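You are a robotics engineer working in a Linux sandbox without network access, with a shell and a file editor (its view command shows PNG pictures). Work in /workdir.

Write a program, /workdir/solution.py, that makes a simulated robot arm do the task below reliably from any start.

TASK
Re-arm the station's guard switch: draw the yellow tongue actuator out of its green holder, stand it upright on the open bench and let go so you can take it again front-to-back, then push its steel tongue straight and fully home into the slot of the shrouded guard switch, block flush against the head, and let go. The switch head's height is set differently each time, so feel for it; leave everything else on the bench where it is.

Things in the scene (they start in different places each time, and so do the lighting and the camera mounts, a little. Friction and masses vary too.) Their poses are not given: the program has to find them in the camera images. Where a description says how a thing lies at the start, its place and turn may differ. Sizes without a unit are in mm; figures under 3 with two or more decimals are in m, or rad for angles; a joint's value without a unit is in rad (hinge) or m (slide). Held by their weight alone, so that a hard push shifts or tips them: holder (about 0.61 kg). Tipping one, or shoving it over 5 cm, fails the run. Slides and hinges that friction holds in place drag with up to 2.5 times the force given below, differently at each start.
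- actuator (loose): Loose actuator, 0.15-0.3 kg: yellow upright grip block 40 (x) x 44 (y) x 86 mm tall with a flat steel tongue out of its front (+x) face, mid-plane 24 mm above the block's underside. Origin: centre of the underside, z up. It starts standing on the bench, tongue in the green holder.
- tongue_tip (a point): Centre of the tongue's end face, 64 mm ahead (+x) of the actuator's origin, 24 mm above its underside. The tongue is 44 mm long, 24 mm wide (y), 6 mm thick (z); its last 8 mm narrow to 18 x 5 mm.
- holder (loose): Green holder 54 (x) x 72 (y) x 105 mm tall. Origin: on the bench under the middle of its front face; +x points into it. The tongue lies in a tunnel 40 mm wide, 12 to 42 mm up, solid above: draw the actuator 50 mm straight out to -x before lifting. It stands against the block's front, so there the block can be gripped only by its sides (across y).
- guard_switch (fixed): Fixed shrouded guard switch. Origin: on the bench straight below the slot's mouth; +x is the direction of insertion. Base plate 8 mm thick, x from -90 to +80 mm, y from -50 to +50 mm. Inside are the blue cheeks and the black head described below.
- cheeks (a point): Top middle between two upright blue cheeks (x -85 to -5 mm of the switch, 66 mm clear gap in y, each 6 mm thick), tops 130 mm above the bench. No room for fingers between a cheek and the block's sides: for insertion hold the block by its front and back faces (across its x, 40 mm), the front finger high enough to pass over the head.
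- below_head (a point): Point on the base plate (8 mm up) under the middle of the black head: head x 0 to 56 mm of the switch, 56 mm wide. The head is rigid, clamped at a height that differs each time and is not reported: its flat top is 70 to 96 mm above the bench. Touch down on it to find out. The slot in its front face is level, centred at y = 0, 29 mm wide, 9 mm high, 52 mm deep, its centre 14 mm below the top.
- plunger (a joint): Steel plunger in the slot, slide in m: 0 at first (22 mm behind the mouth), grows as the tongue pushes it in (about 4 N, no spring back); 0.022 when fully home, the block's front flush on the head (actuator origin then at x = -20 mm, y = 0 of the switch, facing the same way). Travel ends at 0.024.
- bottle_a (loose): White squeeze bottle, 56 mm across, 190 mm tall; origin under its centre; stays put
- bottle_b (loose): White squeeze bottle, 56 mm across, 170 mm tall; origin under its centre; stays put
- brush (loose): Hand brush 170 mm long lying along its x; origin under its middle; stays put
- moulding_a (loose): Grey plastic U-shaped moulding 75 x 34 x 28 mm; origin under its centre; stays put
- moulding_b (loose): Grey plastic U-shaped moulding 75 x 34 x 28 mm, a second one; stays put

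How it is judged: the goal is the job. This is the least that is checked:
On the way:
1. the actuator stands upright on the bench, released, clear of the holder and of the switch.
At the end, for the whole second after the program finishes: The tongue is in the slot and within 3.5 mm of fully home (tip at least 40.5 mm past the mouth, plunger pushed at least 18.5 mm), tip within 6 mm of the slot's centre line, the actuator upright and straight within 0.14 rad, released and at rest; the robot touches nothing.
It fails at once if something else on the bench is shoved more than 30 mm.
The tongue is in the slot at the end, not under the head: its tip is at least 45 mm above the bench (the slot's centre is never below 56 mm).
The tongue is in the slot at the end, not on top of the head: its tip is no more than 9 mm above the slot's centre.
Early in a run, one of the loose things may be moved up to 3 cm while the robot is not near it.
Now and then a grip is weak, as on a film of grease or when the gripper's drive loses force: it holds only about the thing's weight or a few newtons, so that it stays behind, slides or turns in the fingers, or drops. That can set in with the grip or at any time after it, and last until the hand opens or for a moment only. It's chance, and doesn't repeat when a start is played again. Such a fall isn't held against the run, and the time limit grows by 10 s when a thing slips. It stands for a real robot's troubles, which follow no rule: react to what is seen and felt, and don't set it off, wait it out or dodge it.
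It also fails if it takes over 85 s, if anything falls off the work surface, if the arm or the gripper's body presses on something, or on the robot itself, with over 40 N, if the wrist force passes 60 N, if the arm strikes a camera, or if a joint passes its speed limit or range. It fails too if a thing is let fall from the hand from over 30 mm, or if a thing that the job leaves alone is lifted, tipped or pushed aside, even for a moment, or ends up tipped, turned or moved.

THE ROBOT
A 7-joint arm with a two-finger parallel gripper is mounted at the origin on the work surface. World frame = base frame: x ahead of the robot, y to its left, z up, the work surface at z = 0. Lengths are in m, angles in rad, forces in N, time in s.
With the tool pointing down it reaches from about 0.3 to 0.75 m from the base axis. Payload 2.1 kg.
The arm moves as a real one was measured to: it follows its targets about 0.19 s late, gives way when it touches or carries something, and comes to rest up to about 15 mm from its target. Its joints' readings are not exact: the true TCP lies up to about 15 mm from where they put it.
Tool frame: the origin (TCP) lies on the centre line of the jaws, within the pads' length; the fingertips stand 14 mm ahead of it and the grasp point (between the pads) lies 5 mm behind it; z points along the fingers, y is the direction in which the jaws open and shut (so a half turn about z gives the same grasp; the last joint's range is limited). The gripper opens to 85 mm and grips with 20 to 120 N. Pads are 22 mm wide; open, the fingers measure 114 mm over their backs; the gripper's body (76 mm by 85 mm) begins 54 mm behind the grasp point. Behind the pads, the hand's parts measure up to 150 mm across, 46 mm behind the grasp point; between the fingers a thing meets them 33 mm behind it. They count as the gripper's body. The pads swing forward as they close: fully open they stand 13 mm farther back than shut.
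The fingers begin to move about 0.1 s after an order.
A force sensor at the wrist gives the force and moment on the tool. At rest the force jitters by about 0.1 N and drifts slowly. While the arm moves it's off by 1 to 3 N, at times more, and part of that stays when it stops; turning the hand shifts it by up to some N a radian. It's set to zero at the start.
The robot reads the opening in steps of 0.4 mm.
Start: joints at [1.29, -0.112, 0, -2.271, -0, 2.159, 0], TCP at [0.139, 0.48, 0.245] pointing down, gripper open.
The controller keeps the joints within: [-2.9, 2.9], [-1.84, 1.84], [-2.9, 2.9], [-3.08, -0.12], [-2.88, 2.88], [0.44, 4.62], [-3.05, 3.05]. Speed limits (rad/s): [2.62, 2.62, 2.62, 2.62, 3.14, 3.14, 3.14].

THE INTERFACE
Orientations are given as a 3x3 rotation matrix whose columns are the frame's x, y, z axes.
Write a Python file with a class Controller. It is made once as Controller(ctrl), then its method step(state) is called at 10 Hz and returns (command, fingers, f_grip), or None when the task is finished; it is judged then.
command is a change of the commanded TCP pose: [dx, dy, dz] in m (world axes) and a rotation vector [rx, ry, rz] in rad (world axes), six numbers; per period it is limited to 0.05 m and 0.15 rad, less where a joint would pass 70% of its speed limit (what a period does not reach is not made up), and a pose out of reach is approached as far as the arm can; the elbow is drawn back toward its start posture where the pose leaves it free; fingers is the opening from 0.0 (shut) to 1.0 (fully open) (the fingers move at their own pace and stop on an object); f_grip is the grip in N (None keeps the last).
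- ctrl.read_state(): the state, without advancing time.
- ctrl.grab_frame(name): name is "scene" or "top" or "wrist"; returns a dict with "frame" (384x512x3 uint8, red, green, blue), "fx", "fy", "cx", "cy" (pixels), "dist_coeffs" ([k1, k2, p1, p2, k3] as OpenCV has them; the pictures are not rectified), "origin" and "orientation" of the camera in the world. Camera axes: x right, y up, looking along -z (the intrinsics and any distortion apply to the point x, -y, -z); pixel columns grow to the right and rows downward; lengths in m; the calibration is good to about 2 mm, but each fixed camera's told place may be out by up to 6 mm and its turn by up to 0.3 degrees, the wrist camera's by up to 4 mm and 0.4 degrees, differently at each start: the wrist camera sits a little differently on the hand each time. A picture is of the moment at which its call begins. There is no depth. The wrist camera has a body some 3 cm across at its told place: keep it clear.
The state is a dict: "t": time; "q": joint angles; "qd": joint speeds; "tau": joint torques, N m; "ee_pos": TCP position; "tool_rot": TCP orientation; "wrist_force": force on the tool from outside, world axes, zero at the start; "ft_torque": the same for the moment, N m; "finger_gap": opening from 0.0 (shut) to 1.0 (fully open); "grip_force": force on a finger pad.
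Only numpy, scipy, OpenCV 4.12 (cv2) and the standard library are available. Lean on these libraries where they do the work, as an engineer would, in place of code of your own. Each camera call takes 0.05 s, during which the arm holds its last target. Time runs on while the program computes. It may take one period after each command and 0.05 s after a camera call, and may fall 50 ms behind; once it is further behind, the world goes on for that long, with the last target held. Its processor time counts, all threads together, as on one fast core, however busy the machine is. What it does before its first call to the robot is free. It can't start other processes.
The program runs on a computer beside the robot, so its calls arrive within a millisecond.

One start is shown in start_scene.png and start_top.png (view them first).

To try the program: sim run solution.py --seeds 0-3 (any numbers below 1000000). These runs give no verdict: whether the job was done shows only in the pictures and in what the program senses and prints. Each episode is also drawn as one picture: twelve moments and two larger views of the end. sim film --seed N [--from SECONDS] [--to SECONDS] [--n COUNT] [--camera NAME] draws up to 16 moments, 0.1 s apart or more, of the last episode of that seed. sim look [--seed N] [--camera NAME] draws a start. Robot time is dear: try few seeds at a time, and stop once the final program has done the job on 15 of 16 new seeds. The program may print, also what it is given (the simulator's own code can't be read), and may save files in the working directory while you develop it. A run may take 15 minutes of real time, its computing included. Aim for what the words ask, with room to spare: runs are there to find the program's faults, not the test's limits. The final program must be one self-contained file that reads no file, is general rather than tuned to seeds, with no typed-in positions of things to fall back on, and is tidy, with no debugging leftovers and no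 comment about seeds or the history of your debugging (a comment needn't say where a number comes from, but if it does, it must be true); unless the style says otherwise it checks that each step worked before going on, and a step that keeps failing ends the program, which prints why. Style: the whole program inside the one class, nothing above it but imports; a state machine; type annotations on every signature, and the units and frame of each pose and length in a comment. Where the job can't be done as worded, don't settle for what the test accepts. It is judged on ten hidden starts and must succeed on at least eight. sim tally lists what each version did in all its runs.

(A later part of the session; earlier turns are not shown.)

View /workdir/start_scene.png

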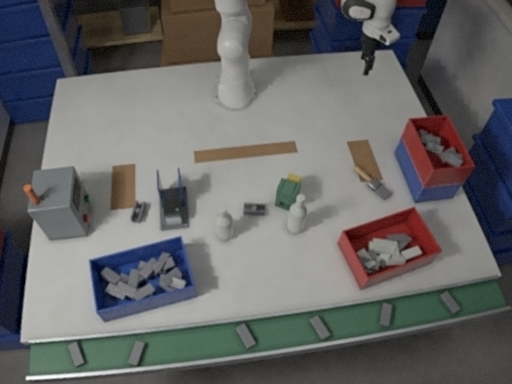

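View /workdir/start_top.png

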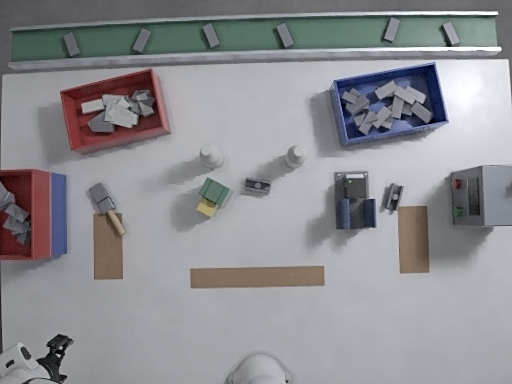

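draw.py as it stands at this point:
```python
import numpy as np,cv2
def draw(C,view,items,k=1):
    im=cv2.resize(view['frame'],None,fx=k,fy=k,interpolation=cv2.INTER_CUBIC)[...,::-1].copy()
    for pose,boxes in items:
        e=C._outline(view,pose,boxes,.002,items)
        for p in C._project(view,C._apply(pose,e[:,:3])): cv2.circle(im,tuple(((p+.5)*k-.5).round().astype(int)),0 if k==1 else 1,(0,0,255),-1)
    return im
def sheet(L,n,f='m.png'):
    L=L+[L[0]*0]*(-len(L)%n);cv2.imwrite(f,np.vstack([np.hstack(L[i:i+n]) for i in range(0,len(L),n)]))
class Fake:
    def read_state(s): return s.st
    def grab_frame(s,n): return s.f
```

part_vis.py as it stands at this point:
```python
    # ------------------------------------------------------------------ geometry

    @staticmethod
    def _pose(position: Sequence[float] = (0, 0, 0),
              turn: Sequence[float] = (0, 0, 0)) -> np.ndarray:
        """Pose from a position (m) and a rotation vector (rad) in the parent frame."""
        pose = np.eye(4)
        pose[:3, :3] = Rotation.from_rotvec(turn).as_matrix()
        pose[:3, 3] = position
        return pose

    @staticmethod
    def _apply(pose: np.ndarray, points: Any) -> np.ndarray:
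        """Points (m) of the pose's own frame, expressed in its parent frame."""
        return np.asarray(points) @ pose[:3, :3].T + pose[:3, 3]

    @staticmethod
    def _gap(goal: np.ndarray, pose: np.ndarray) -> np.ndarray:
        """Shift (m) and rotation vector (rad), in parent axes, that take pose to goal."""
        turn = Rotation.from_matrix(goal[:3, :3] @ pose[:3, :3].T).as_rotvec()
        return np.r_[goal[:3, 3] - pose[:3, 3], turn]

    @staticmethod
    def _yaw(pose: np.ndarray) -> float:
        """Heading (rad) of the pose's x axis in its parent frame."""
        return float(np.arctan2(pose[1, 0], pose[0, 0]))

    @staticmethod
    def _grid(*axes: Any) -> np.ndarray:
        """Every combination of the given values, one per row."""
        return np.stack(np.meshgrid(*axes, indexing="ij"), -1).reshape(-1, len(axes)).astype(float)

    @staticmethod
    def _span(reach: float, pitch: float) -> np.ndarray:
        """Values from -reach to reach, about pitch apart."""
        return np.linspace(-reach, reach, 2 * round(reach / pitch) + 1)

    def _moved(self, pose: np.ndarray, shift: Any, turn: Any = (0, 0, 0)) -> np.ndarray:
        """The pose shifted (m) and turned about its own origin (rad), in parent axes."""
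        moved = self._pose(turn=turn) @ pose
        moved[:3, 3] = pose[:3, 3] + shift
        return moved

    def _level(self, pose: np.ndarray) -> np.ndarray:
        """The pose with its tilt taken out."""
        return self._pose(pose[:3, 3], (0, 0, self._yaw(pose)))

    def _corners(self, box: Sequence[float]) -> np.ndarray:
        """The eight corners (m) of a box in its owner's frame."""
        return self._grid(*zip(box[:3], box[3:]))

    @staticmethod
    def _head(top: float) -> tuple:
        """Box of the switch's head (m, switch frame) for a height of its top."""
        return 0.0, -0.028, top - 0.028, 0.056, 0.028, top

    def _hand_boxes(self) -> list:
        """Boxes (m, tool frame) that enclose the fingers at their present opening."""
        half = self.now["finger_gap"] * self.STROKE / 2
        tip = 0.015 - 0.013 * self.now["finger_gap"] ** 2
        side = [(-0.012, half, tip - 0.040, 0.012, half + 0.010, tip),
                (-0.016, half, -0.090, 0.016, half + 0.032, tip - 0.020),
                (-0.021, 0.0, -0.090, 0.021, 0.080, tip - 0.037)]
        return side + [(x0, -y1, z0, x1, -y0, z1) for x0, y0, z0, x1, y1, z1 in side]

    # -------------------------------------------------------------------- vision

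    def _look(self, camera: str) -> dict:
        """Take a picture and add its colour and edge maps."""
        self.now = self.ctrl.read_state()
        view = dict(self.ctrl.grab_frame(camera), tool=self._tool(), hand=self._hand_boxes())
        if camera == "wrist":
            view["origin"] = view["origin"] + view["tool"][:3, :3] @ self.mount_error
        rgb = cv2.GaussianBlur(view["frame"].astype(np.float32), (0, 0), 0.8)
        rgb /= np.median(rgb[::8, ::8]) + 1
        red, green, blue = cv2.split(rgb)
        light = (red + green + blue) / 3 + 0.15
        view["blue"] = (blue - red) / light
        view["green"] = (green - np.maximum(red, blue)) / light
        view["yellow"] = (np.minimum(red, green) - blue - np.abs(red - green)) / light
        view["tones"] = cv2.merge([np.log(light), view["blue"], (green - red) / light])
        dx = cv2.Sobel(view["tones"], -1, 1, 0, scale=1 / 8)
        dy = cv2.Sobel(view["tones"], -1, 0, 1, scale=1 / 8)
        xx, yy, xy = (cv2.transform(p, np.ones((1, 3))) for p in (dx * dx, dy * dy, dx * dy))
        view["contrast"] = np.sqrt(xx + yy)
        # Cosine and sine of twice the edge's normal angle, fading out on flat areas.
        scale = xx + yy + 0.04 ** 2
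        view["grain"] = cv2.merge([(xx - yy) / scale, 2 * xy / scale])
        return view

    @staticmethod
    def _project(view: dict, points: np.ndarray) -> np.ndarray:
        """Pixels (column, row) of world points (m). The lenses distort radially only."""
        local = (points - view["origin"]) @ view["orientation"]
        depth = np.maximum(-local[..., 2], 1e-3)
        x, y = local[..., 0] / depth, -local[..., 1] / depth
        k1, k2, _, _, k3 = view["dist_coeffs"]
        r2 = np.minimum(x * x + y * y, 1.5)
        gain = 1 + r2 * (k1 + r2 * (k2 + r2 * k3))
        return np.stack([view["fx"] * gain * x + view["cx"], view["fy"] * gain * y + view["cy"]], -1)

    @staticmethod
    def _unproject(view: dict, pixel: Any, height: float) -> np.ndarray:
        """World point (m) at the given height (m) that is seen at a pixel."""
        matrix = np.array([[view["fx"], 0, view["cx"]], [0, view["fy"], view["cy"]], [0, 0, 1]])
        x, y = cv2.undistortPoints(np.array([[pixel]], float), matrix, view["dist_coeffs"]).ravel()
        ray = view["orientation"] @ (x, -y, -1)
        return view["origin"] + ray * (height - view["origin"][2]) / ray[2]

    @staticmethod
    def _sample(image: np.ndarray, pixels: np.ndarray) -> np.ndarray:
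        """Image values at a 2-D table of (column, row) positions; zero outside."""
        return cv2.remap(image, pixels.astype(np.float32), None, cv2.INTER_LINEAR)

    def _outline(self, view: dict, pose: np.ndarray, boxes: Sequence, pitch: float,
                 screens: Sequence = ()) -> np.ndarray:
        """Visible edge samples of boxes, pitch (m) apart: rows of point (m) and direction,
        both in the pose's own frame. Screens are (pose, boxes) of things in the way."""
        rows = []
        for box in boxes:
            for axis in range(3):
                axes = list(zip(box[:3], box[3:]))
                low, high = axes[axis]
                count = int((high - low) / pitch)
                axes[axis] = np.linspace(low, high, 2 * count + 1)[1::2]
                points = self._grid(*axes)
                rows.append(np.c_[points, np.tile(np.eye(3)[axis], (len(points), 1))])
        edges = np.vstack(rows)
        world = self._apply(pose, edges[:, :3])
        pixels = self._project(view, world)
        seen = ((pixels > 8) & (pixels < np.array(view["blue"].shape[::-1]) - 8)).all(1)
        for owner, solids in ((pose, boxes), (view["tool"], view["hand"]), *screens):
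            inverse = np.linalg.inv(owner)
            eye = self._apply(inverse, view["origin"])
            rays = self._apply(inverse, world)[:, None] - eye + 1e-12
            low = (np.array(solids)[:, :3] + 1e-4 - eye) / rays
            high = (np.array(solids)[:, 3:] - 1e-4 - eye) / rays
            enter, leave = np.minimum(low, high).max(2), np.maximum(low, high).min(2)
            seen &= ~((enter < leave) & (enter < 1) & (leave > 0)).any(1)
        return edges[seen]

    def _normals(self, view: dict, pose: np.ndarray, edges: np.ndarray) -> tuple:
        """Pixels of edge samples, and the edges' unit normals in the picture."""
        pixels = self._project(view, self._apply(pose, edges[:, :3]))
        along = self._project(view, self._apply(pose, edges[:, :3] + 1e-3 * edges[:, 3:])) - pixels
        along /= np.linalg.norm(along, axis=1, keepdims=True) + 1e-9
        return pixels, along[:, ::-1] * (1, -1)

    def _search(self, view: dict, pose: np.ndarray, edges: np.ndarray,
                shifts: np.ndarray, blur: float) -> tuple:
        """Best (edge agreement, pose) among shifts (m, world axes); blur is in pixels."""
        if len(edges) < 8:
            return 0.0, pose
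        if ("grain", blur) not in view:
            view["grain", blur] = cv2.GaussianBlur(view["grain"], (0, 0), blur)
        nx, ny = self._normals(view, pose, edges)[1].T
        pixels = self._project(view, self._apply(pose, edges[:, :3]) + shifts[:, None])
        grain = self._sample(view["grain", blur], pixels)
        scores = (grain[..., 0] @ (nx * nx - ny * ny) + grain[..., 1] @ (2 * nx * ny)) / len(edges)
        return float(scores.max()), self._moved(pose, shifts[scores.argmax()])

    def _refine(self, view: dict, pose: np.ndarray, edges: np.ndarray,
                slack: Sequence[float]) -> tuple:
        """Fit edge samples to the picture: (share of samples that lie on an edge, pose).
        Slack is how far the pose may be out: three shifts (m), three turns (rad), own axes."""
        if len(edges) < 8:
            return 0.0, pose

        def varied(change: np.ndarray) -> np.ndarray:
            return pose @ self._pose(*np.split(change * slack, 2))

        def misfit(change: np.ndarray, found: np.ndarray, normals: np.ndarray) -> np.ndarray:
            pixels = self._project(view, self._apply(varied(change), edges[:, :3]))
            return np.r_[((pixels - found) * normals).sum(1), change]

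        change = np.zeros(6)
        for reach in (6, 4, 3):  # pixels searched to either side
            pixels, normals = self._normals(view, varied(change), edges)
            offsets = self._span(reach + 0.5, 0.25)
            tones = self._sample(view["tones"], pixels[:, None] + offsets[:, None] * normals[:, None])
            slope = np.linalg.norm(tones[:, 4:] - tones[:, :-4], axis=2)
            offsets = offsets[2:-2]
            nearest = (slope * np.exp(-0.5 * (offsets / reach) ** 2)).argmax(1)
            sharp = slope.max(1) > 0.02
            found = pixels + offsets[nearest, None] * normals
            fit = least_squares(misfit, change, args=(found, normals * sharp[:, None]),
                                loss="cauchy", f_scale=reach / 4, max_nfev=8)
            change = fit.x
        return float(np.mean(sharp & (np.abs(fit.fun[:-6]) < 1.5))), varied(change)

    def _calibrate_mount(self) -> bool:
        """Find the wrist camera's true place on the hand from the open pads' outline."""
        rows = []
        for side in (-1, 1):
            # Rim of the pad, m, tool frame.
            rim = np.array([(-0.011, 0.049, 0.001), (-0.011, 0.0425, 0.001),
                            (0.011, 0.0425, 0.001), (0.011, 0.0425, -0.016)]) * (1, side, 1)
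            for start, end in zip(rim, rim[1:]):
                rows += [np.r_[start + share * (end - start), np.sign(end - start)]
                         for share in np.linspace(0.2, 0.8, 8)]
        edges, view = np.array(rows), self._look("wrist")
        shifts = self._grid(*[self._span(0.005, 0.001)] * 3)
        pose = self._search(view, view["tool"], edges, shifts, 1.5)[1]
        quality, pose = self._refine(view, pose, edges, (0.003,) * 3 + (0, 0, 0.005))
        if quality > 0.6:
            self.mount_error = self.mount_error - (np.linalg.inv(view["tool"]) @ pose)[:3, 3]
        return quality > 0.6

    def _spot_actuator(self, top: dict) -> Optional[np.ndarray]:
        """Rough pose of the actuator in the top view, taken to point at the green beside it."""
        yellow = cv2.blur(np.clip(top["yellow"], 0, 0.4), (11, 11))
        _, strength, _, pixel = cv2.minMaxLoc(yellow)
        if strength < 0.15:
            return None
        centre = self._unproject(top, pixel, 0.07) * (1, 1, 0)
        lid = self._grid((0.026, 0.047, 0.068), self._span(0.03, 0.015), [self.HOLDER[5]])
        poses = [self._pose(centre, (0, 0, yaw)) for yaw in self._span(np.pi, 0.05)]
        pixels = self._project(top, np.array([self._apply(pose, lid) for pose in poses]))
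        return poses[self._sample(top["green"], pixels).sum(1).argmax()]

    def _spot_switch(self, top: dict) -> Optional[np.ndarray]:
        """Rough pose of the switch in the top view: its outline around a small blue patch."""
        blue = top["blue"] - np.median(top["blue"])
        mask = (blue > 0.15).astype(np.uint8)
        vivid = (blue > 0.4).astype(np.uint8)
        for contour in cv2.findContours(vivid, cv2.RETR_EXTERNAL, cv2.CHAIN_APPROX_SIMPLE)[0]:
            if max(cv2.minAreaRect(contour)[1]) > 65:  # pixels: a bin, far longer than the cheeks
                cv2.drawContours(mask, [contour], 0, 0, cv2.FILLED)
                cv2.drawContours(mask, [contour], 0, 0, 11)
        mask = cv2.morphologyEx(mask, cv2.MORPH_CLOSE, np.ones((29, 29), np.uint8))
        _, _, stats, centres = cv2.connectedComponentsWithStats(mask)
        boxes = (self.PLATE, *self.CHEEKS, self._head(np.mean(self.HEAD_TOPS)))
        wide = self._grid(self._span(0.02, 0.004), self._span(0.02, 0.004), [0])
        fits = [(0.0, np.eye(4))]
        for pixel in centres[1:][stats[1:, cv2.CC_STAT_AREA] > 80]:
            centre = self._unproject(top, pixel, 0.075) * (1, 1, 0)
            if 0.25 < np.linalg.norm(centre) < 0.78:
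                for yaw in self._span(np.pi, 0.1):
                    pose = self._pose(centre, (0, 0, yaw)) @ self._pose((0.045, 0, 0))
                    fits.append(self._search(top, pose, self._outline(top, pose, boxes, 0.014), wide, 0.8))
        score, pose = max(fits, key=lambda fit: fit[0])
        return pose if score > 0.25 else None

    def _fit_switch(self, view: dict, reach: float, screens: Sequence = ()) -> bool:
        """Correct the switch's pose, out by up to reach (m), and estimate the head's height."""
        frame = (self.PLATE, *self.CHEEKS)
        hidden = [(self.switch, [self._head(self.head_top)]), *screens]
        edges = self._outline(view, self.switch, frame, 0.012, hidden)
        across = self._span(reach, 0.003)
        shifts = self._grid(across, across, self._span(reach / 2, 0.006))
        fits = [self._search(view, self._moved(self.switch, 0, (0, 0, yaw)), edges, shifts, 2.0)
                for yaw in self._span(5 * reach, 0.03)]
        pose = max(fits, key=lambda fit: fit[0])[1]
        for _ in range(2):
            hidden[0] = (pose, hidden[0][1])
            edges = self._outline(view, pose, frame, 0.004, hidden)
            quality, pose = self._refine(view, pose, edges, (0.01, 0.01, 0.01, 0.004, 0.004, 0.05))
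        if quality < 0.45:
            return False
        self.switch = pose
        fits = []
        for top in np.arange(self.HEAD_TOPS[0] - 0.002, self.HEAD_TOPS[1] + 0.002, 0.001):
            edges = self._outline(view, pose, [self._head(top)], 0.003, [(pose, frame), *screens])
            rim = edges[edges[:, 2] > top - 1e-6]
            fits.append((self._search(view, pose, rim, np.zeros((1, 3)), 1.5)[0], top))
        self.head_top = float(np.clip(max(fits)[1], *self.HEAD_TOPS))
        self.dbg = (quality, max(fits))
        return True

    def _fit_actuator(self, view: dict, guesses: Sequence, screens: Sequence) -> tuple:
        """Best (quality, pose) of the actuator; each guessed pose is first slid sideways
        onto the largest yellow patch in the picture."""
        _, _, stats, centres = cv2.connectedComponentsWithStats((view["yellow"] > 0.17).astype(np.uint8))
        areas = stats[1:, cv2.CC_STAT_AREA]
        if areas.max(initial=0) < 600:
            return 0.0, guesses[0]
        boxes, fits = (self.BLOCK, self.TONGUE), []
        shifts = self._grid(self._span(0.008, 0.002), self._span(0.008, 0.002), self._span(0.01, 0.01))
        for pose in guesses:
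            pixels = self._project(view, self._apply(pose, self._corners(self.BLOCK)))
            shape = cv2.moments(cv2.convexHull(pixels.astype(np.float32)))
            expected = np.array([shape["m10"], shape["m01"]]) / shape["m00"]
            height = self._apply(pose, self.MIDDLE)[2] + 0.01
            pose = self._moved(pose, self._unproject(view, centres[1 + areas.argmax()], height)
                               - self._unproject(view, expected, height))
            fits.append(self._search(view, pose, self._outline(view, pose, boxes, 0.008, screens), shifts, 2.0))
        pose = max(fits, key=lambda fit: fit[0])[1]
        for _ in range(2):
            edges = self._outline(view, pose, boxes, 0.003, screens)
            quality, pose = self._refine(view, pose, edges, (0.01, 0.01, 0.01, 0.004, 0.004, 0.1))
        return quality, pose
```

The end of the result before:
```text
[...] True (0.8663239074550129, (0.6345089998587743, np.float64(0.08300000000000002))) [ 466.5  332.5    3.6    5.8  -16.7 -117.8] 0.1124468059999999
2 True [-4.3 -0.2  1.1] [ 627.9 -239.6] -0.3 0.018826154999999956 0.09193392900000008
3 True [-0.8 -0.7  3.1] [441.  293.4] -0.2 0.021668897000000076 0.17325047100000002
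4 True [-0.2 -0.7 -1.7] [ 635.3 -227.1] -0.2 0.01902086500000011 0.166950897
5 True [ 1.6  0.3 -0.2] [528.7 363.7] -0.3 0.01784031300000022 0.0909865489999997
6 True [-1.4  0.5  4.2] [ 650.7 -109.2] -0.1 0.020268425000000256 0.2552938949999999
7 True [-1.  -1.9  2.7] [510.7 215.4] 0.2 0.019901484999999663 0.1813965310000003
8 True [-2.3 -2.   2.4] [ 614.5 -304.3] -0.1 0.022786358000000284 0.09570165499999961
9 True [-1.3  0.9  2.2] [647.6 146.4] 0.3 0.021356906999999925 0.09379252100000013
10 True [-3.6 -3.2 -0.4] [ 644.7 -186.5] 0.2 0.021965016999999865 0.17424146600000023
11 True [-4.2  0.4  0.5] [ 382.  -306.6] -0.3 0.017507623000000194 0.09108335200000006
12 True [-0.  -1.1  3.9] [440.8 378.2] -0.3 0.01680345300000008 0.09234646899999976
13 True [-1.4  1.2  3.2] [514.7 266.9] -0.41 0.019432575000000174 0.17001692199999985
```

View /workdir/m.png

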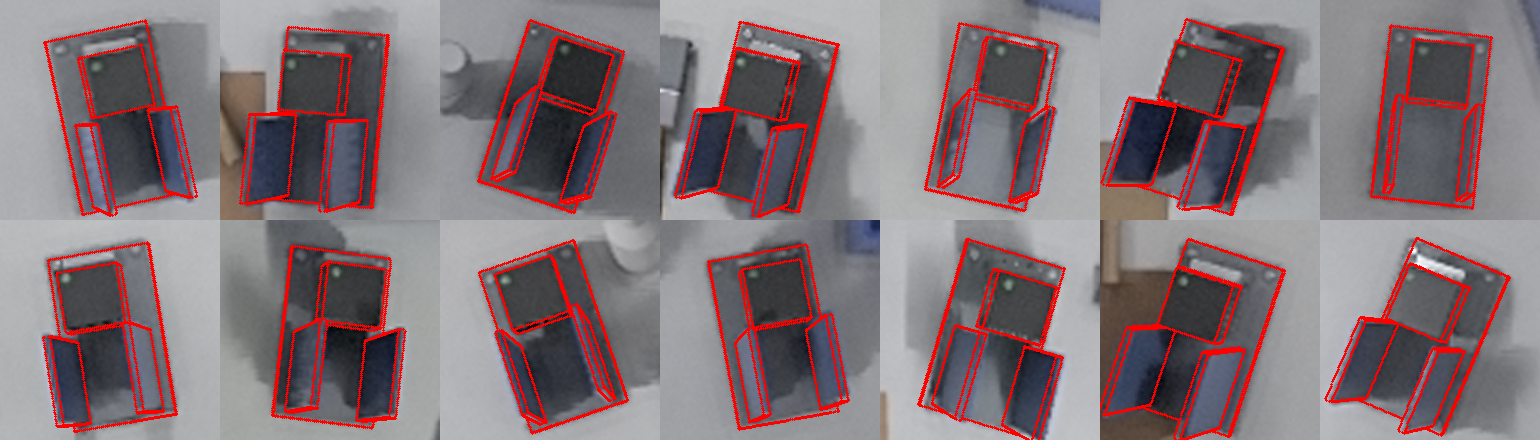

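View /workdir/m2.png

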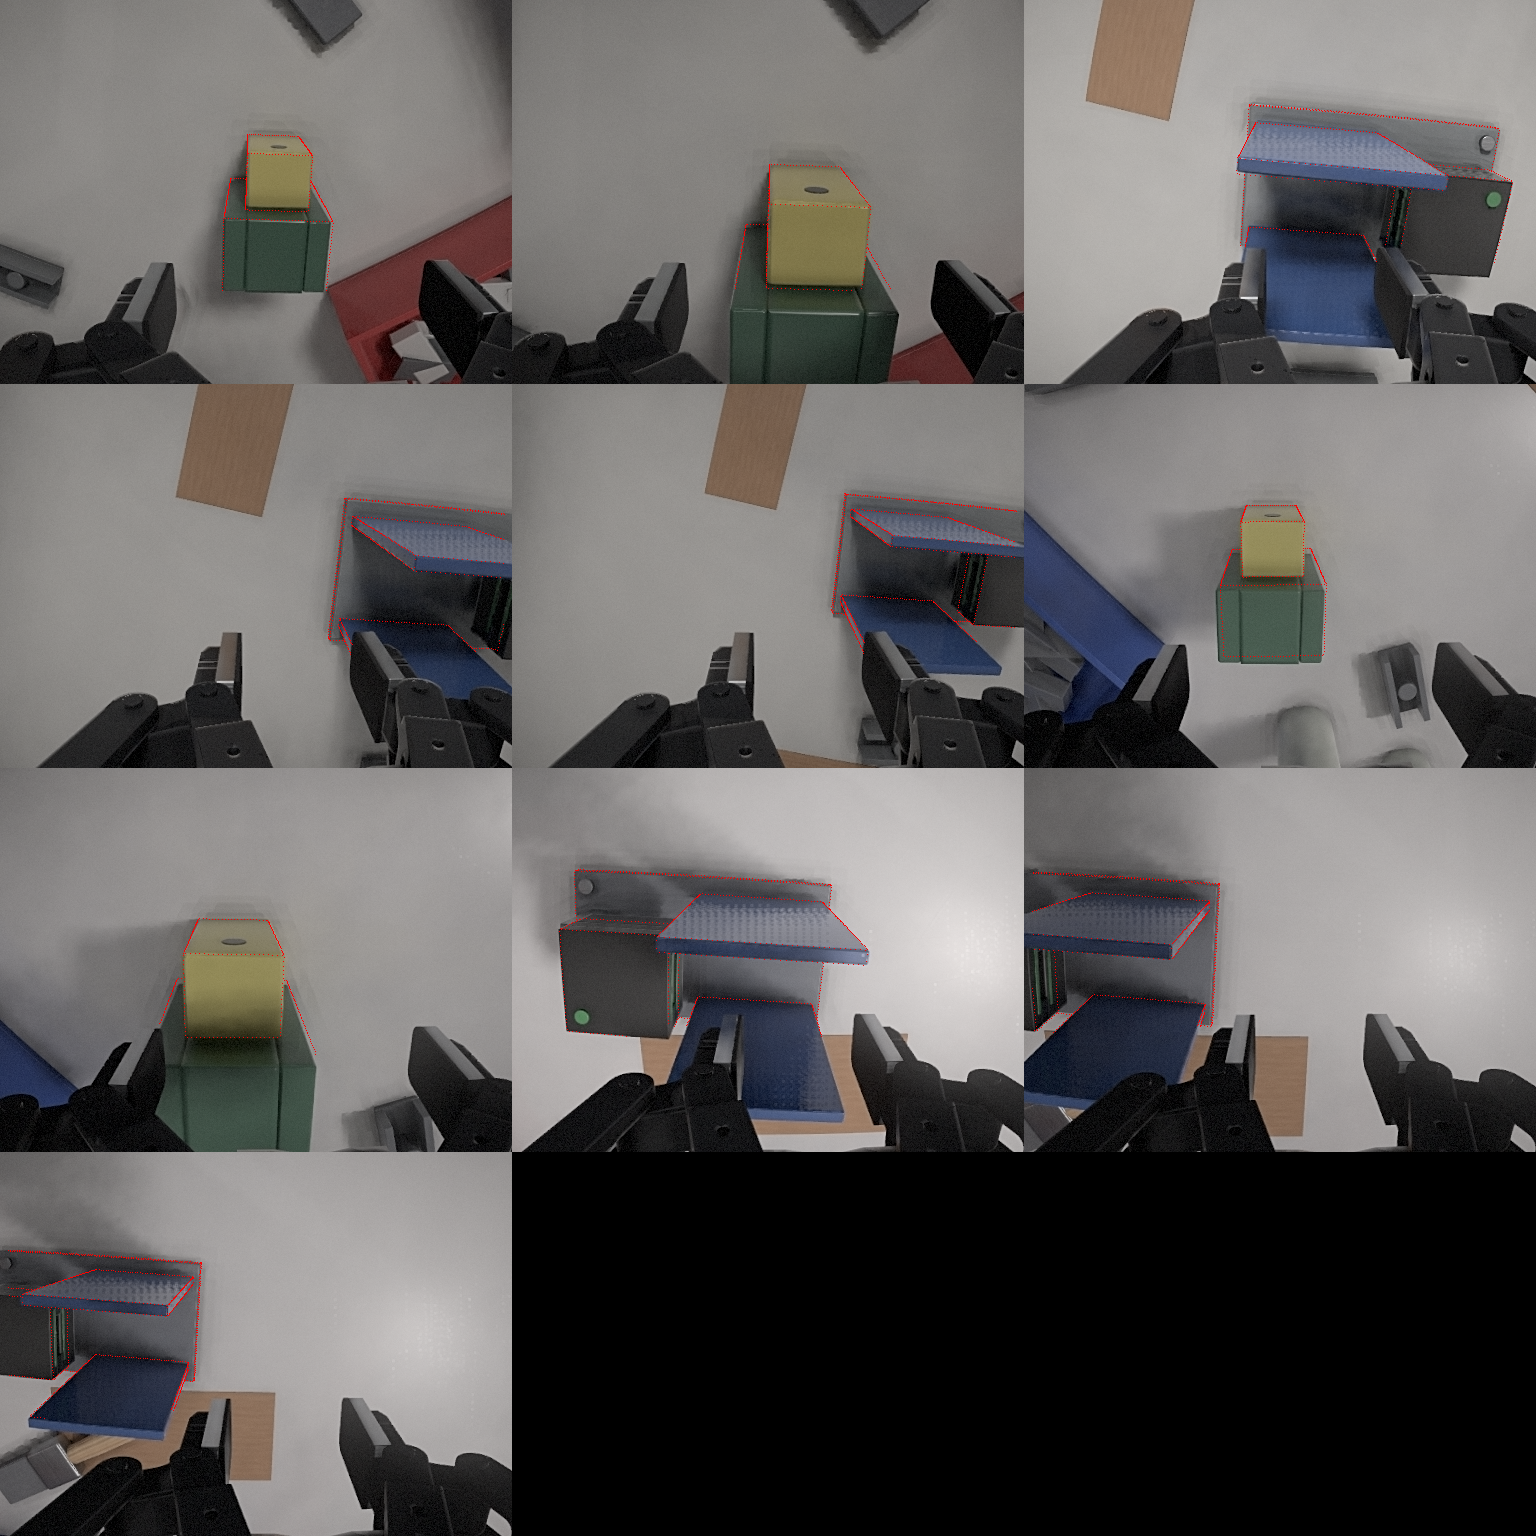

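```bash
cd /workdir; cat > part_init.py <<'E'
    def __init__(self, ctrl: Any) -> None:
        self.ctrl = ctrl
        self.now = ctrl.read_state()
        self.ref = self._tool()  # TCP pose wanted
        self.sent = self._tool()  # TCP pose ordered
        self.trim = np.zeros(6)  # learnt offset of the order: m and rad, world axes
        self.rub = np.zeros(7)  # direction of each joint's friction, -1 to 1
        self.history = [(self.now["t"] - age, self.ref, self.trim) for age in (1.0, self.PERIOD)]
        self.tare = np.zeros(3)  # wrist force with nothing touched: N, world axes
        self.opening = self.STROKE  # m
        self.mount_error = np.zeros(3)  # wrist camera, true minus told place: m, tool frame
        self.clearance = np.zeros((1, 1), np.float32)  # m to the nearest thing, over MAP_AREA
        self.parked = np.eye(4)  # pose of the actuator in its holder
        self.actuator = np.eye(4)  # pose where the actuator was last known to be
        self.switch = np.eye(4)  # pose of the switch
        self.head_top = float(np.mean(self.HEAD_TOPS))  # as seen: m, switch frame
        self.slot_height = 0.0  # as felt: m, world frame
        self.held: Optional[np.ndarray] = None  # pose of the gripped actuator, tool frame
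        self.held_width = 0.0  # m
        self.stood = False  # the actuator has been stood on the open bench and let go
        self.misses = 0
        self.visits: dict = {}
        self.machine = self._run()

    def step(self, state: dict) -> Optional[tuple]:
        """Advance the state machine by one control period."""
        self.now = state
        try:
            next(self.machine)
        except StopIteration:
            return None
        return self._servo(), self.opening / self.STROKE, self.GRIP_FORCE

    def _run(self) -> Steps:
        """Run the states. A slip or an unexpected contact interrupts one and leads to recovery."""
        state = "survey"
        while state != "done":
            self.visits[state] = self.visits.get(state, 0) + 1
            if self.visits[state] > self.MAX_VISITS:
                print(f"Giving up: step '{state}' was tried {self.MAX_VISITS} times; see the reasons above.")
                return
            try:
                state = yield from getattr(self, f"_state_{state}")()
            except InterruptedError as trouble:
                state = self._retry("recover", f"{trouble} during '{state}'")
        print("The guard switch is re-armed.")

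    def _retry(self, state: str, reason: str) -> str:
        """Report a failed check and name the state to go on with."""
        print(f"{self.now['t']:.1f} s: {reason}; going to '{state}'.")
        return state

E
python3 - <<'E'
s=open('/workdir/part_head.py').read()
s=s.replace("    STROKE =","""    CARRY_HEIGHT = 0.045  # m of the block's underside above the bench: clears low things
    TRAVEL_HEIGHT = 0.235  # m of the empty hand's TCP above the bench: clears the bottles
    MAP_AREA = (0.0, -0.7, 0.9, 0.7)  # x0, y0, x1, y1: m, world frame
    MAP_CELL = 0.005  # m
    MAX_VISITS = 6  # to any one state

    STROKE =""")
open('/workdir/part_head.py','w').write(s)
E
cat > part_mot.py <<'E'
    def _fit_held(self, view: dict) -> tuple:
        """(quality, pose in the tool frame) of the gripped actuator, which can only
        slide along the pads or turn between them."""
        tool, boxes = view["tool"], (self.BLOCK, self.TONGUE)
        shifts = self._grid(self._span(0.006, 0.001), [0], self._span(0.01, 0.002)) @ tool[:3, :3].T
        edges = self._outline(view, tool @ self.held, boxes, 0.004)
        fits = [self._search(view, tool @ self._pose(turn=(0, swing, 0)) @ self.held, edges, shifts, 2.0)
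                for swing in self._span(0.09, 0.03)]
        pose = max(fits, key=lambda fit: fit[0])[1]
        across = np.abs(self.held[1, :3])  # the jaws' axis in the actuator's frame
        slack = np.r_[0.004 - 0.003 * across, 0.004 + 0.03 * across]
        quality, pose = self._refine(view, pose, edges, slack)
        return quality, np.linalg.inv(tool) @ pose

    # ------------------------------------------------------------------ planning

    def _map_bench(self, top: dict) -> None:
        """Map the free room on the bench: any outline but that of the flat tape is a thing."""
        brown = ((top["blue"] < -0.2) & (top["yellow"] > -0.2) & (top["yellow"] < 0.15)).astype(np.uint8)
        tape = cv2.morphologyEx(brown, cv2.MORPH_OPEN, np.ones((13, 13), np.uint8))
        tape_rim = cv2.morphologyEx(tape, cv2.MORPH_GRADIENT, np.ones((9, 9), np.uint8))
        things = cv2.dilate(((top["contrast"] > 0.035) & (tape_rim == 0)).astype(np.uint8), None)
        x0, y0, x1, y1 = self.MAP_AREA
        x, y = np.meshgrid(np.arange(x0, x1, self.MAP_CELL), np.arange(y0, y1, self.MAP_CELL))
        free = self._sample(1 - things, self._project(top, np.dstack([x, y, 0 * x])))
        self.clearance = cv2.distanceTransform(free, cv2.DIST_L2, 5) * self.MAP_CELL

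    def _room(self, places: np.ndarray) -> np.ndarray:
        """Distance (m) to the nearest thing from a 2-D table of world x, y places (m)."""
        return self._sample(self.clearance, (places - self.MAP_AREA[:2]) / self.MAP_CELL)

    def _places(self, nearest: float, farthest: float) -> np.ndarray:
        """World x, y places (m) whose distance from the base axis is within a range (m)."""
        places = self._grid(np.arange(0.15, farthest, 0.015), self._span(farthest, 0.015))
        radius = np.linalg.norm(places, axis=1)
        return places[(radius > nearest) & (radius < farthest)]

    def _open_spot(self) -> np.ndarray:
        """World x, y (m) of a roomy place on the way from the hand to the switch."""
        places = self._places(0.35, 0.6)
        entrance = self._apply(self.switch, (-0.17, 0, 0))[:2]
        cost = (np.linalg.norm(places - self.ref[:2, 3], axis=1)
                + 1.5 * np.linalg.norm(places - entrance, axis=1)
                + 15 * np.maximum(0.115 - self._room(places[None])[0], 0))
        return places[cost.argmin()]

    def _route(self, goal: np.ndarray) -> list:
        """TCP poses leading to a goal pose at carrying height, round the things on the bench."""
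        start, end = self.ref[:2, 3], goal[:2, 3]
        vias = np.vstack([(start + end) / 2, self._places(0.3, 0.65)])
        shares = np.linspace(0, 1, 20)[:, None]
        cost, lengths = 0.03 * (np.arange(len(vias)) > 0), []
        for anchor in (start, end):
            leg = anchor + shares * (vias[:, None] - anchor)
            squeeze = (np.maximum(0.11 - self._room(leg), 0) ** 2
                       + np.maximum(0.31 - np.linalg.norm(leg, axis=2), 0) ** 2)
            lengths.append(np.linalg.norm(vias - anchor, axis=1))
            cost += lengths[-1] * (1 + 3000 * squeeze.mean(1))
        best = cost.argmin()
        if best == 0:
            return [goal]
        via = self._between(self.ref, goal, lengths[0][best] / (lengths[0][best] + lengths[1][best]))
        via[:2, 3] = vias[best]
        return [via, goal]

    def _down(self, position: Sequence[float], yaw: float) -> np.ndarray:
        """Pose of the tool pointing down, at a position (m) and yaw (rad) in a parent frame."""
        return self._pose(position, (0, 0, yaw)) @ self._pose(turn=(np.pi, 0, 0))

    def _quarter_turn(self) -> float:
        """Yaw (rad, switch frame) of the front-to-back grip that turns the last joint least."""
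        bearing = np.arctan2(self.switch[1, 3], self.switch[0, 3])
        return float(np.copysign(np.pi / 2, np.sin(bearing - self._yaw(self.switch))))

    def _mouth(self) -> np.ndarray:
        """Pose of the centre of the slot's mouth: where it is seen, at the height felt."""
        mouth = self.switch @ self._pose((0, 0, self.head_top - self.SLOT_BELOW_TOP))
        mouth[2, 3] = self.slot_height
        return mouth

    def _tip_to(self, frame: np.ndarray, point: Sequence[float]) -> np.ndarray:
        """TCP pose that lines the actuator up with a frame, its tip at a point (m) of that frame."""
        return frame @ self._pose(np.subtract(point, self.TIP)) @ np.linalg.inv(self.held)

    def _tip_in(self, frame: np.ndarray) -> np.ndarray:
        """Present position (m) of the held tongue's tip in a frame."""
        return self._apply(np.linalg.inv(frame) @ self._tool() @ self.held, self.TIP)

    # -------------------------------------------------------------------- motion

    def _tool(self) -> np.ndarray:
        """TCP pose as the joints read it."""
        pose = self._pose(self.now["ee_pos"])
        pose[:3, :3] = self.now["tool_rot"]
        return pose

    def _force(self) -> np.ndarray:
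        """Contact force on the tool: N, world axes."""
        return self.now["wrist_force"] - self.tare

    def _between(self, start: np.ndarray, end: np.ndarray, share: float) -> np.ndarray:
        """The pose a share of the way from start to end."""
        return self._moved(start, *np.split(share * self._gap(end, start), 2))

    def _kinematics(self, joints: np.ndarray, ahead: float) -> tuple:
        """Pose and Jacobian (world axes) of the point `ahead` (m) of the flange along tool z."""
        pose, frames = np.eye(4), []
        for (a, d, alpha), angle in zip(self.LINKS, joints):
            pose = pose @ self._pose((a, 0, 0), (alpha * np.pi / 2, 0, 0)) @ self._pose((0, 0, d), (0, 0, angle))
            frames.append(pose)
        pose = pose @ self._pose((0, 0, ahead))
        axes, origins = np.array(frames)[:, :3, 2], np.array(frames)[:, :3, 3]
        return pose, np.c_[np.cross(axes, pose[:3, 3] - origins), axes].T

    def _servo(self) -> np.ndarray:
        """The command that makes the TCP follow `ref` despite sag and joint friction,
        yielding to contact like a spring."""
        due = self.now["t"] - self.LAG
        while len(self.history) > 2 and self.history[1][0] <= due:
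            self.history.pop(0)
        (t0, ref0, trim0), (t1, ref1, trim1) = self.history[:2]
        share = min((due - t0) / (t1 - t0), 1.0)
        error = self._gap(self._between(ref0, ref1, share), self._tool())
        error[:3] += (self._force() - np.clip(self._force(), -3.0, 3.0)) / 2500.0
        advance = self._gap(self.ref, self.history[-1][1])
        gain = 0.3 / (1 + np.linalg.norm(advance[:3]) / 0.01 + np.linalg.norm(advance[3:]) / 0.04)
        trim = self.trim + gain * (error + trim0 + share * (trim1 - trim0) - self.trim)
        limit = np.repeat((0.04, 0.15), 3)
        self.trim = np.clip(trim, -limit, limit)
        self.history.append((self.ctrl.read_state()["t"], self.ref, self.trim))

        jacobian = self._kinematics(self.now["q"], self.FLANGE_TO_TCP)[1]
        flange = self._kinematics(self.now["q"], 0.0)[1]
        stiffness = np.diag(self.JOINT_STIFFNESS) + flange.T @ np.diag(self.FLANGE_STIFFNESS) @ flange
        inverse = np.linalg.pinv(jacobian)
        elbow_drift = (np.eye(7) - inverse @ jacobian) @ self.now["qd"] * self.PERIOD
        self.rub = np.clip(self.rub + (inverse @ (advance + 0.3 * error) + elbow_drift) / 0.001, -1, 1)
        offset = self.trim + jacobian @ np.linalg.solve(stiffness, self.rub * self.JOINT_FRICTION)

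        command = self._gap(self._moved(self.ref, offset[:3], offset[3:]), self.sent)
        command /= max(1.0, np.linalg.norm(command[:3]) / 0.049, np.linalg.norm(command[3:]) / 0.149)
        self.sent = self._moved(self.sent, command[:3], command[3:])
        return command

    def _tick(self, force_limit: float = 20.0) -> Steps:
        """Let one period pass; interrupt on a lost grip or a force (N) growing past the limit."""
        before = np.linalg.norm(self._force())
        yield
        if self.held is not None and abs(self.now["finger_gap"] * self.STROKE - self.held_width) > 0.005:
            raise InterruptedError("the grip was lost")
        if np.linalg.norm(self._force()) > max(force_limit, before + 0.5):
            raise InterruptedError("the hand met something")

    def _pause(self, seconds: float) -> Steps:
        """Hold still for a time (s)."""
        for _ in range(round(seconds / self.PERIOD)):
            yield

    def _glide(self, goal: np.ndarray, speed: float = 0.4, force_limit: float = 20.0) -> Steps:
        """Lead the TCP straight to a pose, smoothly, at up to a speed (m/s)."""
        start = self.ref
        distance, angle = np.linalg.norm(self._gap(goal, start).reshape(2, 3), axis=1)
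        seconds = max(1.5 * distance / speed, 1.2 * angle, np.sqrt(6 * distance), np.sqrt(angle))
        for phase in np.linspace(0, 1, int(seconds / self.PERIOD) + 2)[1:]:
            self.ref = self._between(start, goal, phase * phase * (3 - 2 * phase))
            yield from self._tick(force_limit)

    def _settle(self, tolerance: float = 0.002, patience: float = 1.0) -> Steps:
        """Wait, for up to a time (s), until the TCP stays within a tolerance (m) of `ref`."""
        calm = 0
        for count in range(round(patience / self.PERIOD)):
            yield from self._tick()
            distance, angle = np.linalg.norm(self._gap(self.ref, self._tool()).reshape(2, 3), axis=1)
            calm = calm + 1 if max(distance, 0.1 * angle) < tolerance else 0
            if calm >= 2 and count >= 2:
                return

    def _feel_down(self, depth: float, speed: float) -> Steps:
        """Sink by up to a depth (m) at a speed (m/s); return whether something bore up."""
        self.tare = self.now["wrist_force"].copy()
        for _ in range(round(depth / speed / self.PERIOD)):
            self.ref = self._moved(self.ref, (0, 0, -speed * self.PERIOD))
            yield from self._tick()
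            if self._force()[2] > 3.0:
                self.ref = self._moved(self.ref, (0, 0, self.now["ee_pos"][2] - self.ref[2, 3]))
                return True
        return False

    def _rise(self, height: float) -> Steps:
        """Lift the TCP straight up to at least a height (m, world frame)."""
        if self.ref[2, 3] < height:
            yield from self._glide(self._moved(self.ref, (0, 0, height - self.ref[2, 3])))

    def _close(self, width: float) -> Steps:
        """Grip the actuator across a width (m) and measure how it sits in the hand."""
        self.opening = 0.0
        yield from self._pause(0.3)
        for _ in range(12):
            before = self.now["finger_gap"]
            yield
            if before - self.now["finger_gap"] < 0.003:
                break
        self.held_width = self.now["finger_gap"] * self.STROKE
        if abs(self.held_width - width) > 0.004:
            raise InterruptedError(f"the fingers closed to {1000 * self.held_width:.0f} mm")
        # Closing squares the block to the pads and centres it between them.
        held = np.linalg.inv(self._tool()) @ self.actuator
        face = held[:3, np.abs(held[1, :3]).argmax()]
        held = self._pose(turn=np.cross(face * np.sign(face[1]), (0, 1, 0))) @ held
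        self.held = self._moved(held, (0, -held[1, 3], 0))
        quality, self.held = self._fit_held(self._look("wrist"))
        if quality < 0.5:
            raise InterruptedError("the actuator is not where it should be in the hand")

    def _check_grip(self) -> dict:
        """Interrupt if the actuator has moved in the hand; return the wrist view."""
        view = self._look("wrist")
        quality, held = self._fit_held(view)
        slide, swing = np.linalg.norm(self._gap(held, self.held).reshape(2, 3), axis=1)
        if quality < 0.5 or slide > 0.004 or swing > 0.06:
            raise InterruptedError("the actuator slipped in the fingers")
        return view

    def _let_go(self, margin: float = 0.026) -> Steps:
        """Open the fingers a margin (m) wider than the block."""
        if self.held is not None:
            self.actuator = self._tool() @ self.held
        self.held = None
        self.opening = min(max(self.held_width, 0.04) + margin, self.STROKE)
        yield from self._pause(0.5)

    def _carry_to(self, pose: np.ndarray) -> Steps:
        """Carry the actuator over free bench to a pose."""
        for goal in self._route(pose @ np.linalg.inv(self.held)):
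            yield from self._glide(goal, 0.25)
        yield from self._settle(0.003)
        self._check_grip()

    def _track_switch(self) -> None:
        """Check the grip, and correct the switch's pose for the arm's present posture."""
        view, head_top = self._check_grip(), self.head_top
        self._fit_switch(view, 0.009, [(view["tool"] @ self.held, (self.BLOCK, self.TONGUE))])
        self.head_top = head_top

E
cat > part_states.py <<'E'
    # -------------------------------------------------------------------- states

    def _state_survey(self) -> Steps:
        """Calibrate the wrist camera; find the actuator, the switch and the free bench."""
        yield
        if not self._calibrate_mount():
            return self._retry("survey", "the wrist camera does not show the fingertips")
        top = self._look("top")
        actuator, switch = self._spot_actuator(top), self._spot_switch(top)
        if actuator is None or switch is None:
            return self._retry("survey", "the top camera does not show both actuator and switch")
        self.actuator, self.parked, self.switch = actuator, actuator, switch
        self._map_bench(top)
        yield from self._glide(self.actuator @ self._down((-0.005, 0, self.TRAVEL_HEIGHT), 0))
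        yield from self._settle(0.006)
        self._see()
        return "grip_sides"

    def _see(self):
        guesses = [self._moved(self._level(self.actuator), 0, (0, 0, yaw)) for yaw in self._span(0.4, 0.08)]
        quality, pose = self._fit_actuator(self._look("wrist"), guesses, [(self.parked, [self.HOLDER])])
        self.actuator = pose
        if not self.stood: self.parked = pose

    def _state_grip_sides(self) -> Steps:
        self.opening = 0.072
        yield from self._glide(self._level(self.actuator) @ self._down((-0.005, 0, 0.125), 0))
        yield from self._settle()
        self._see()
        yield from self._glide(self._level(self.actuator) @ self._down((-0.005, 0, 0.069), 0), 0.12)
        yield from self._settle()
        self.tare = self.now["wrist_force"].copy()
        yield from self._close(0.044)
        return "draw"

    def _state_draw(self) -> Steps:
        goal = self._moved(self.ref, self._level(self.parked)[:3, :3] @ (-0.066, 0, 0.003))
        yield from self._glide(goal, 0.08)
        yield from self._settle(0.004)
        self._check_grip()
        return "stand"

    def _state_stand(self) -> Steps:
        bench = self.actuator[2, 3]
        yield from self._glide(self._moved(self.ref, (0, 0, self.CARRY_HEIGHT)))
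        spot = self._pose((*self._open_spot(), bench), (0, 0, self._yaw(self.switch)))
        yield from self._carry_to(self._moved(spot, (0, 0, self.CARRY_HEIGHT)))
        yield from self._glide(self._moved(self.ref, (0, 0, 0.012 - self.CARRY_HEIGHT)))
        yield from self._settle()
        if not (yield from self._feel_down(0.035, 0.02)):
            raise InterruptedError("the bench was not felt")
        yield from self._pause(0.2)
        yield from self._let_go()
        self.stood = True
        yield from self._rise(0.175)
        return "inspect"

    def _state_inspect(self) -> Steps:
        turn = self._quarter_turn()
        yield from self._glide(self.switch @ self._down((-0.04, 0, 0.185), turn))
        yield from self._settle(0.004)
        if not self._fit_switch(self._look("wrist"), 0.027):
            return self._retry("inspect", "no switch")
        return "grip_ends"

    def _state_grip_ends(self) -> Steps:
        turn = self._quarter_turn()
        yield from self._glide(self._level(self.actuator) @ self._down((0, 0, 0.17), turn))
        yield from self._glide(self._level(self.actuator) @ self._down((0, 0, 0.125), turn))
        yield from self._settle()
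        self._see()
        yield from self._glide(self._level(self.actuator) @ self._down((0, 0, 0.067), turn), 0.12)
        yield from self._settle()
        self.tare = self.now["wrist_force"].copy()
        yield from self._close(0.040)
        return "carry"

    def _state_carry(self) -> Steps:
        yield from self._glide(self._moved(self.ref, (0, 0, self.CARRY_HEIGHT)))
        yield from self._carry_to(self.switch @ self._pose((-0.17, 0, self.head_top - 0.011)))
        return "touch"

    def _state_touch(self) -> Steps:
        for x in (-0.05, 0.014):
            yield from self._glide(self._tip_to(self.switch, (x, 0, self.head_top + 0.013)), 0.1)
            yield from self._settle()
            self._track_switch()
        if not (yield from self._feel_down(0.03, 0.012)):
            raise InterruptedError("the head was not felt")
        self.slot_height = self._tip_in(np.eye(4))[2] - 0.003 - self.SLOT_BELOW_TOP
        return "align"

    def _state_align(self) -> Steps:
        for point in ((0.012, 0, 0.022), (-0.010, 0, 0.022), (-0.010, 0, 0)):
            yield from self._glide(self._tip_to(self._mouth(), point), 0.05)
        yield from self._settle()
        self._track_switch()
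        yield from self._glide(self._tip_to(self._mouth(), (-0.004, 0, 0)), 0.02)
        yield from self._settle(0.001, 1.5)
        self._track_switch()
        return "insert"

    def _state_insert(self) -> Steps:
        self.tare = self.now["wrist_force"].copy()
        mouth = self._mouth()
        for lead in np.arange(-0.003, self.HOME_DEPTH + 0.02, 0.0018):
            self.ref = self._tip_to(mouth, (lead, 0, 0))
            yield from self._tick(40.0)
            depth, push = self._tip_in(mouth)[0], -self._force() @ mouth[:3, 0]
            if push > (6.0 if depth < 0.012 else 18.0):
                break
        yield from self._pause(0.3)
        self.ref = self._tip_to(mouth, (self._tip_in(mouth)[0], 0, 0))
        yield from self._pause(0.8)
        self._track_switch()
        if depth < 0.035:
            print("MISS", depth)
            return "done"
        return "release"

    def _state_release(self) -> Steps:
        yield from self._let_go(0.016)
        yield from self._rise(self.ref[2, 3] + 0.07)
        yield from self._settle()
        view = self._look("wrist")
        q, self.actuator = self._fit_actuator(view, [self.actuator], [(self.switch, (*self.CHEEKS, self._head(self.head_top)))])
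        self._fit_switch(view, 0.009, [(self.actuator, [self.BLOCK])])
        print("END", q, self._gap(np.linalg.inv(self.switch) @ self.actuator, np.eye(4)) * 1000)
        return "done"

    def _state_recover(self) -> Steps:
        self.ref = self._tool()
        yield from self._pause(1)
        self._look("wrist")
        return "done"
E
cat > dev_tail.py <<'E'


import pickle as _pk
np.set_printoptions(precision=1,suppress=True,linewidth=200)
_Base=Controller
class Controller(_Base):
    def __init__(s,c):
        s.log=[];s.views=[];s.txt=[];s.id='x';s.cur=''
        for n in dir(_Base):
            if n.startswith('_state_'): setattr(s,n,s._wrap(n))
        super().__init__(c)
    def say(s,*a): s.txt.append(f"{s.now['t']:.1f} "+' '.join(str(round(x,2) if isinstance(x,float) else x) for x in a))
    def _wrap(s,n):
        f=getattr(s,n)
        def g():
            s.cur=n[7:];s.say('==',n[7:]);r=yield from f()
            if n=='_state_touch': s.say('felt-seen',1000*(s.slot_height-s._apply(s.switch,(0,0,s.head_top-.014))[2]))
            return r
        return g
    def v6(s,T): return s._gap(T,np.eye(4))*1000
    def _look(s,n):
        v=super()._look(n)
        if n=='top' and s.id=='x': s.id='%05d'%(abs(v['origin'][0])*1e7%1e5);print('ID',s.id)
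        s.views.append(dict({k:v[k] for k in('frame','fx','fy','cx','cy','dist_coeffs','origin','orientation','tool','hand')},now=s.now,name=n,state=s.cur,items=[],mem={k:getattr(s,k) for k in('held','switch','actuator','parked','head_top','mount_error')}));return v
    def _fit_held(s,v,*a):
        q,h=super()._fit_held(v,*a);s.say('held',len(s.views)-1,q,h[:3,3]*1000,s._gap(h,s.held)*1000);s.views[-1]['items'].append((v['tool']@h,(s.BLOCK,s.TONGUE)));return q,h
    def _fit_actuator(s,v,*a):
        q,h=super()._fit_actuator(v,*a);s.say('act',len(s.views)-1,q,s.v6(h),'d',s._gap(h,s.actuator)*1000);s.views[-1]['items'].append((h,(s.BLOCK,s.TONGUE)));return q,h
    def _refine(s,*a):
        r=super()._refine(*a);s.lq=r[0];return r
    def _fit_switch(s,v,*a):
        r=super()._fit_switch(v,*a);s.say('sw',len(s.views)-1,r,s.lq,s.v6(s.switch@s._pose((0,0,.07))),s.head_top*1000, s._tip_in(s._mouth())*1000 if s.held is not None else '');s.views[-1]['items'].append((s.switch,(s.PLATE,*s.CHEEKS,s._head(s.head_top))));return r
    def step(s,st):
        r=None
        try: r=super().step(st)
        finally:
            s.log.append(dict(st,state=s.cur,ref=s.ref,trim=s.trim,F=s._force(),tip=s._tip_in(s._mouth()) if s.held is not None else np.zeros(3)))
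            if r is None or (st['t']>83 and len(s.log)%15==0):
                _pk.dump((s.log,s.views,s.txt),open(f'data/run_{s.id}.pkl','wb'))
        return r
E
cat > go.sh <<'E'
#!/bin/bash
# go.sh seeds [extra tail]
cd /workdir
[ -f part_head.py ] && cat part_head.py part_init.py part_vis.py part_mot.py part_states.py > solution.py
cat solution.py dev_tail.py $2 > dev.py
sim run dev.py --seeds $1 | tee out.txt
python3 - <<'P'
import re,os
for s,i in re.findall(r'seed (\d+): .*?ID (\d+)',open('out.txt').read(),re.S):
    if os.path.exists(f'data/run_{i}.pkl'): os.replace(f'data/run_{i}.pkl',f'data/r{s}.pkl')
P
E
cat > show.py <<'E'
import sys,pickle
from draw import *
from solution import Controller
np.set_printoptions(precision=1,suppress=True,linewidth=200)
C=Controller.__new__(Controller)
log,views,txt=pickle.load(open(f'data/r{sys.argv[1]}.pkl','rb'))
if len(sys.argv)==4:
    for l in log:
        if float(sys.argv[2])<=l['t']<=float(sys.argv[3]):
            C.now=l;print('%.2f'%l['t'],l['state'],'z%.1f'%(l['ee_pos'][2]*1000),'e',C._gap(l['ref'],C._tool())*1000,'F',l['F'],'tip',l['tip']*1000,'g %.1f %.0f'%(l['finger_gap']*85,l['grip_force']))
else:
    print('\n'.join(txt));print(views[-1]['mem']['mount_error']*1000);L=[]
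    for i,v in enumerate(views):
        v['blue']=v['frame'][...,0];im=draw(C,v,v['items']);cv2.putText(im,f"{i} {v['state']} {v['now']['t']:.1f}",(5,20),0,.7,(255,255,255),2);L.append(im)
    if len(sys.argv)==3: a,b=map(int,sys.argv[2].split('-'));sheet(L[a:b+1],3)
    else: sheet([cv2.resize(i,(384,288),interpolation=cv2.INTER_AREA) for i in L[2:]],4)
E
chmod +x go.sh; ./go.sh 0-1; python3 show.py 1; python3 show.py 0
```

View /workdir/m.png

```text
seed 0: ran (10.52 s, 0.07 s of it while the program computed)
  peaks (forces smoothed over 0.04 s; joint_speed as a share of its limit): {'wrist_N': 8.8, 'joint_speed': 0.24}
  printed:
    ID 02456
    8.1 s: the actuator slipped in the fingers during 'draw'; going to 'recover'.
    The guard switch is re-armed.
seed 1: ran (16.88 s, 0.18 s of it while the program computed)
  peaks (forces smoothed over 0.04 s; joint_speed as a share of its limit): {'wrist_N': 7.78, 'joint_speed': 0.27}
  printed:
    ID 27396
    14.5 s: the actuator slipped in the fingers during 'stand'; going to 'recover'.
    The guard switch is re-armed.
seed 0 drawn, picture: /workdir/pics/film_18_0.png
seed 1 drawn, picture: /workdir/pics/film_18_1.png
2 run
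0.0 == survey
3.8 act 2 0.98 [ 580.3 -213.6   -5.8  -30.9   -9.5  621.4] d [ 12.6 -17.8  -5.8 -25.4 -19.2 -76.7]
3.8 == grip_sides
5.7 act 3 0.89 [ 580.4 -212.     0.3  -16.2  -15.7  592.8] d [  0.1   1.6   6.1  16.   -1.8 -28.5]
7.4 held 4 0.94 [ 4.8  0.6 71.9] [ 0.3  0.6  2.2 -9.3 10.8  0.1]
7.4 == draw
9.0 held 5 0.97 [ 4.2  0.8 69.5] [ -0.7   0.2  -2.5  -2.4 -14.    1.8]
9.0 == stand
14.5 held 6 0.88 [ 3.3  0.8 66.7] [ -1.5   0.2  -5.2  -1.3 -30.8   0.6]
14.5 == recover
[-2.9 -3.4  1.9]
0.0 == survey
2.9 act 2 0.97 [ 614.9  291.4    1.3   -2.8  -19.  -556.5] d [  0.5  -5.9   1.3  -8.1 -17.1  41.9]
2.9 == grip_sides
4.8 act 3 0.99 [ 614.3  292.9    7.3    6.5   -5.  -553.5] d [-0.6  1.5  6.  12.6 10.8  3.1]
6.5 held 4 0.96 [ 3.2 -0.3 70.3] [-1.5 -0.3  0.4  1.  -6.4  0.1]
6.5 == draw
8.1 held 5 0.95 [ 4.5 -0.2 74.6] [ 1.3  0.1  4.3 -0.6 20.1  2. ]
8.1 == recover
[-3.2  0.4  2.6]
```

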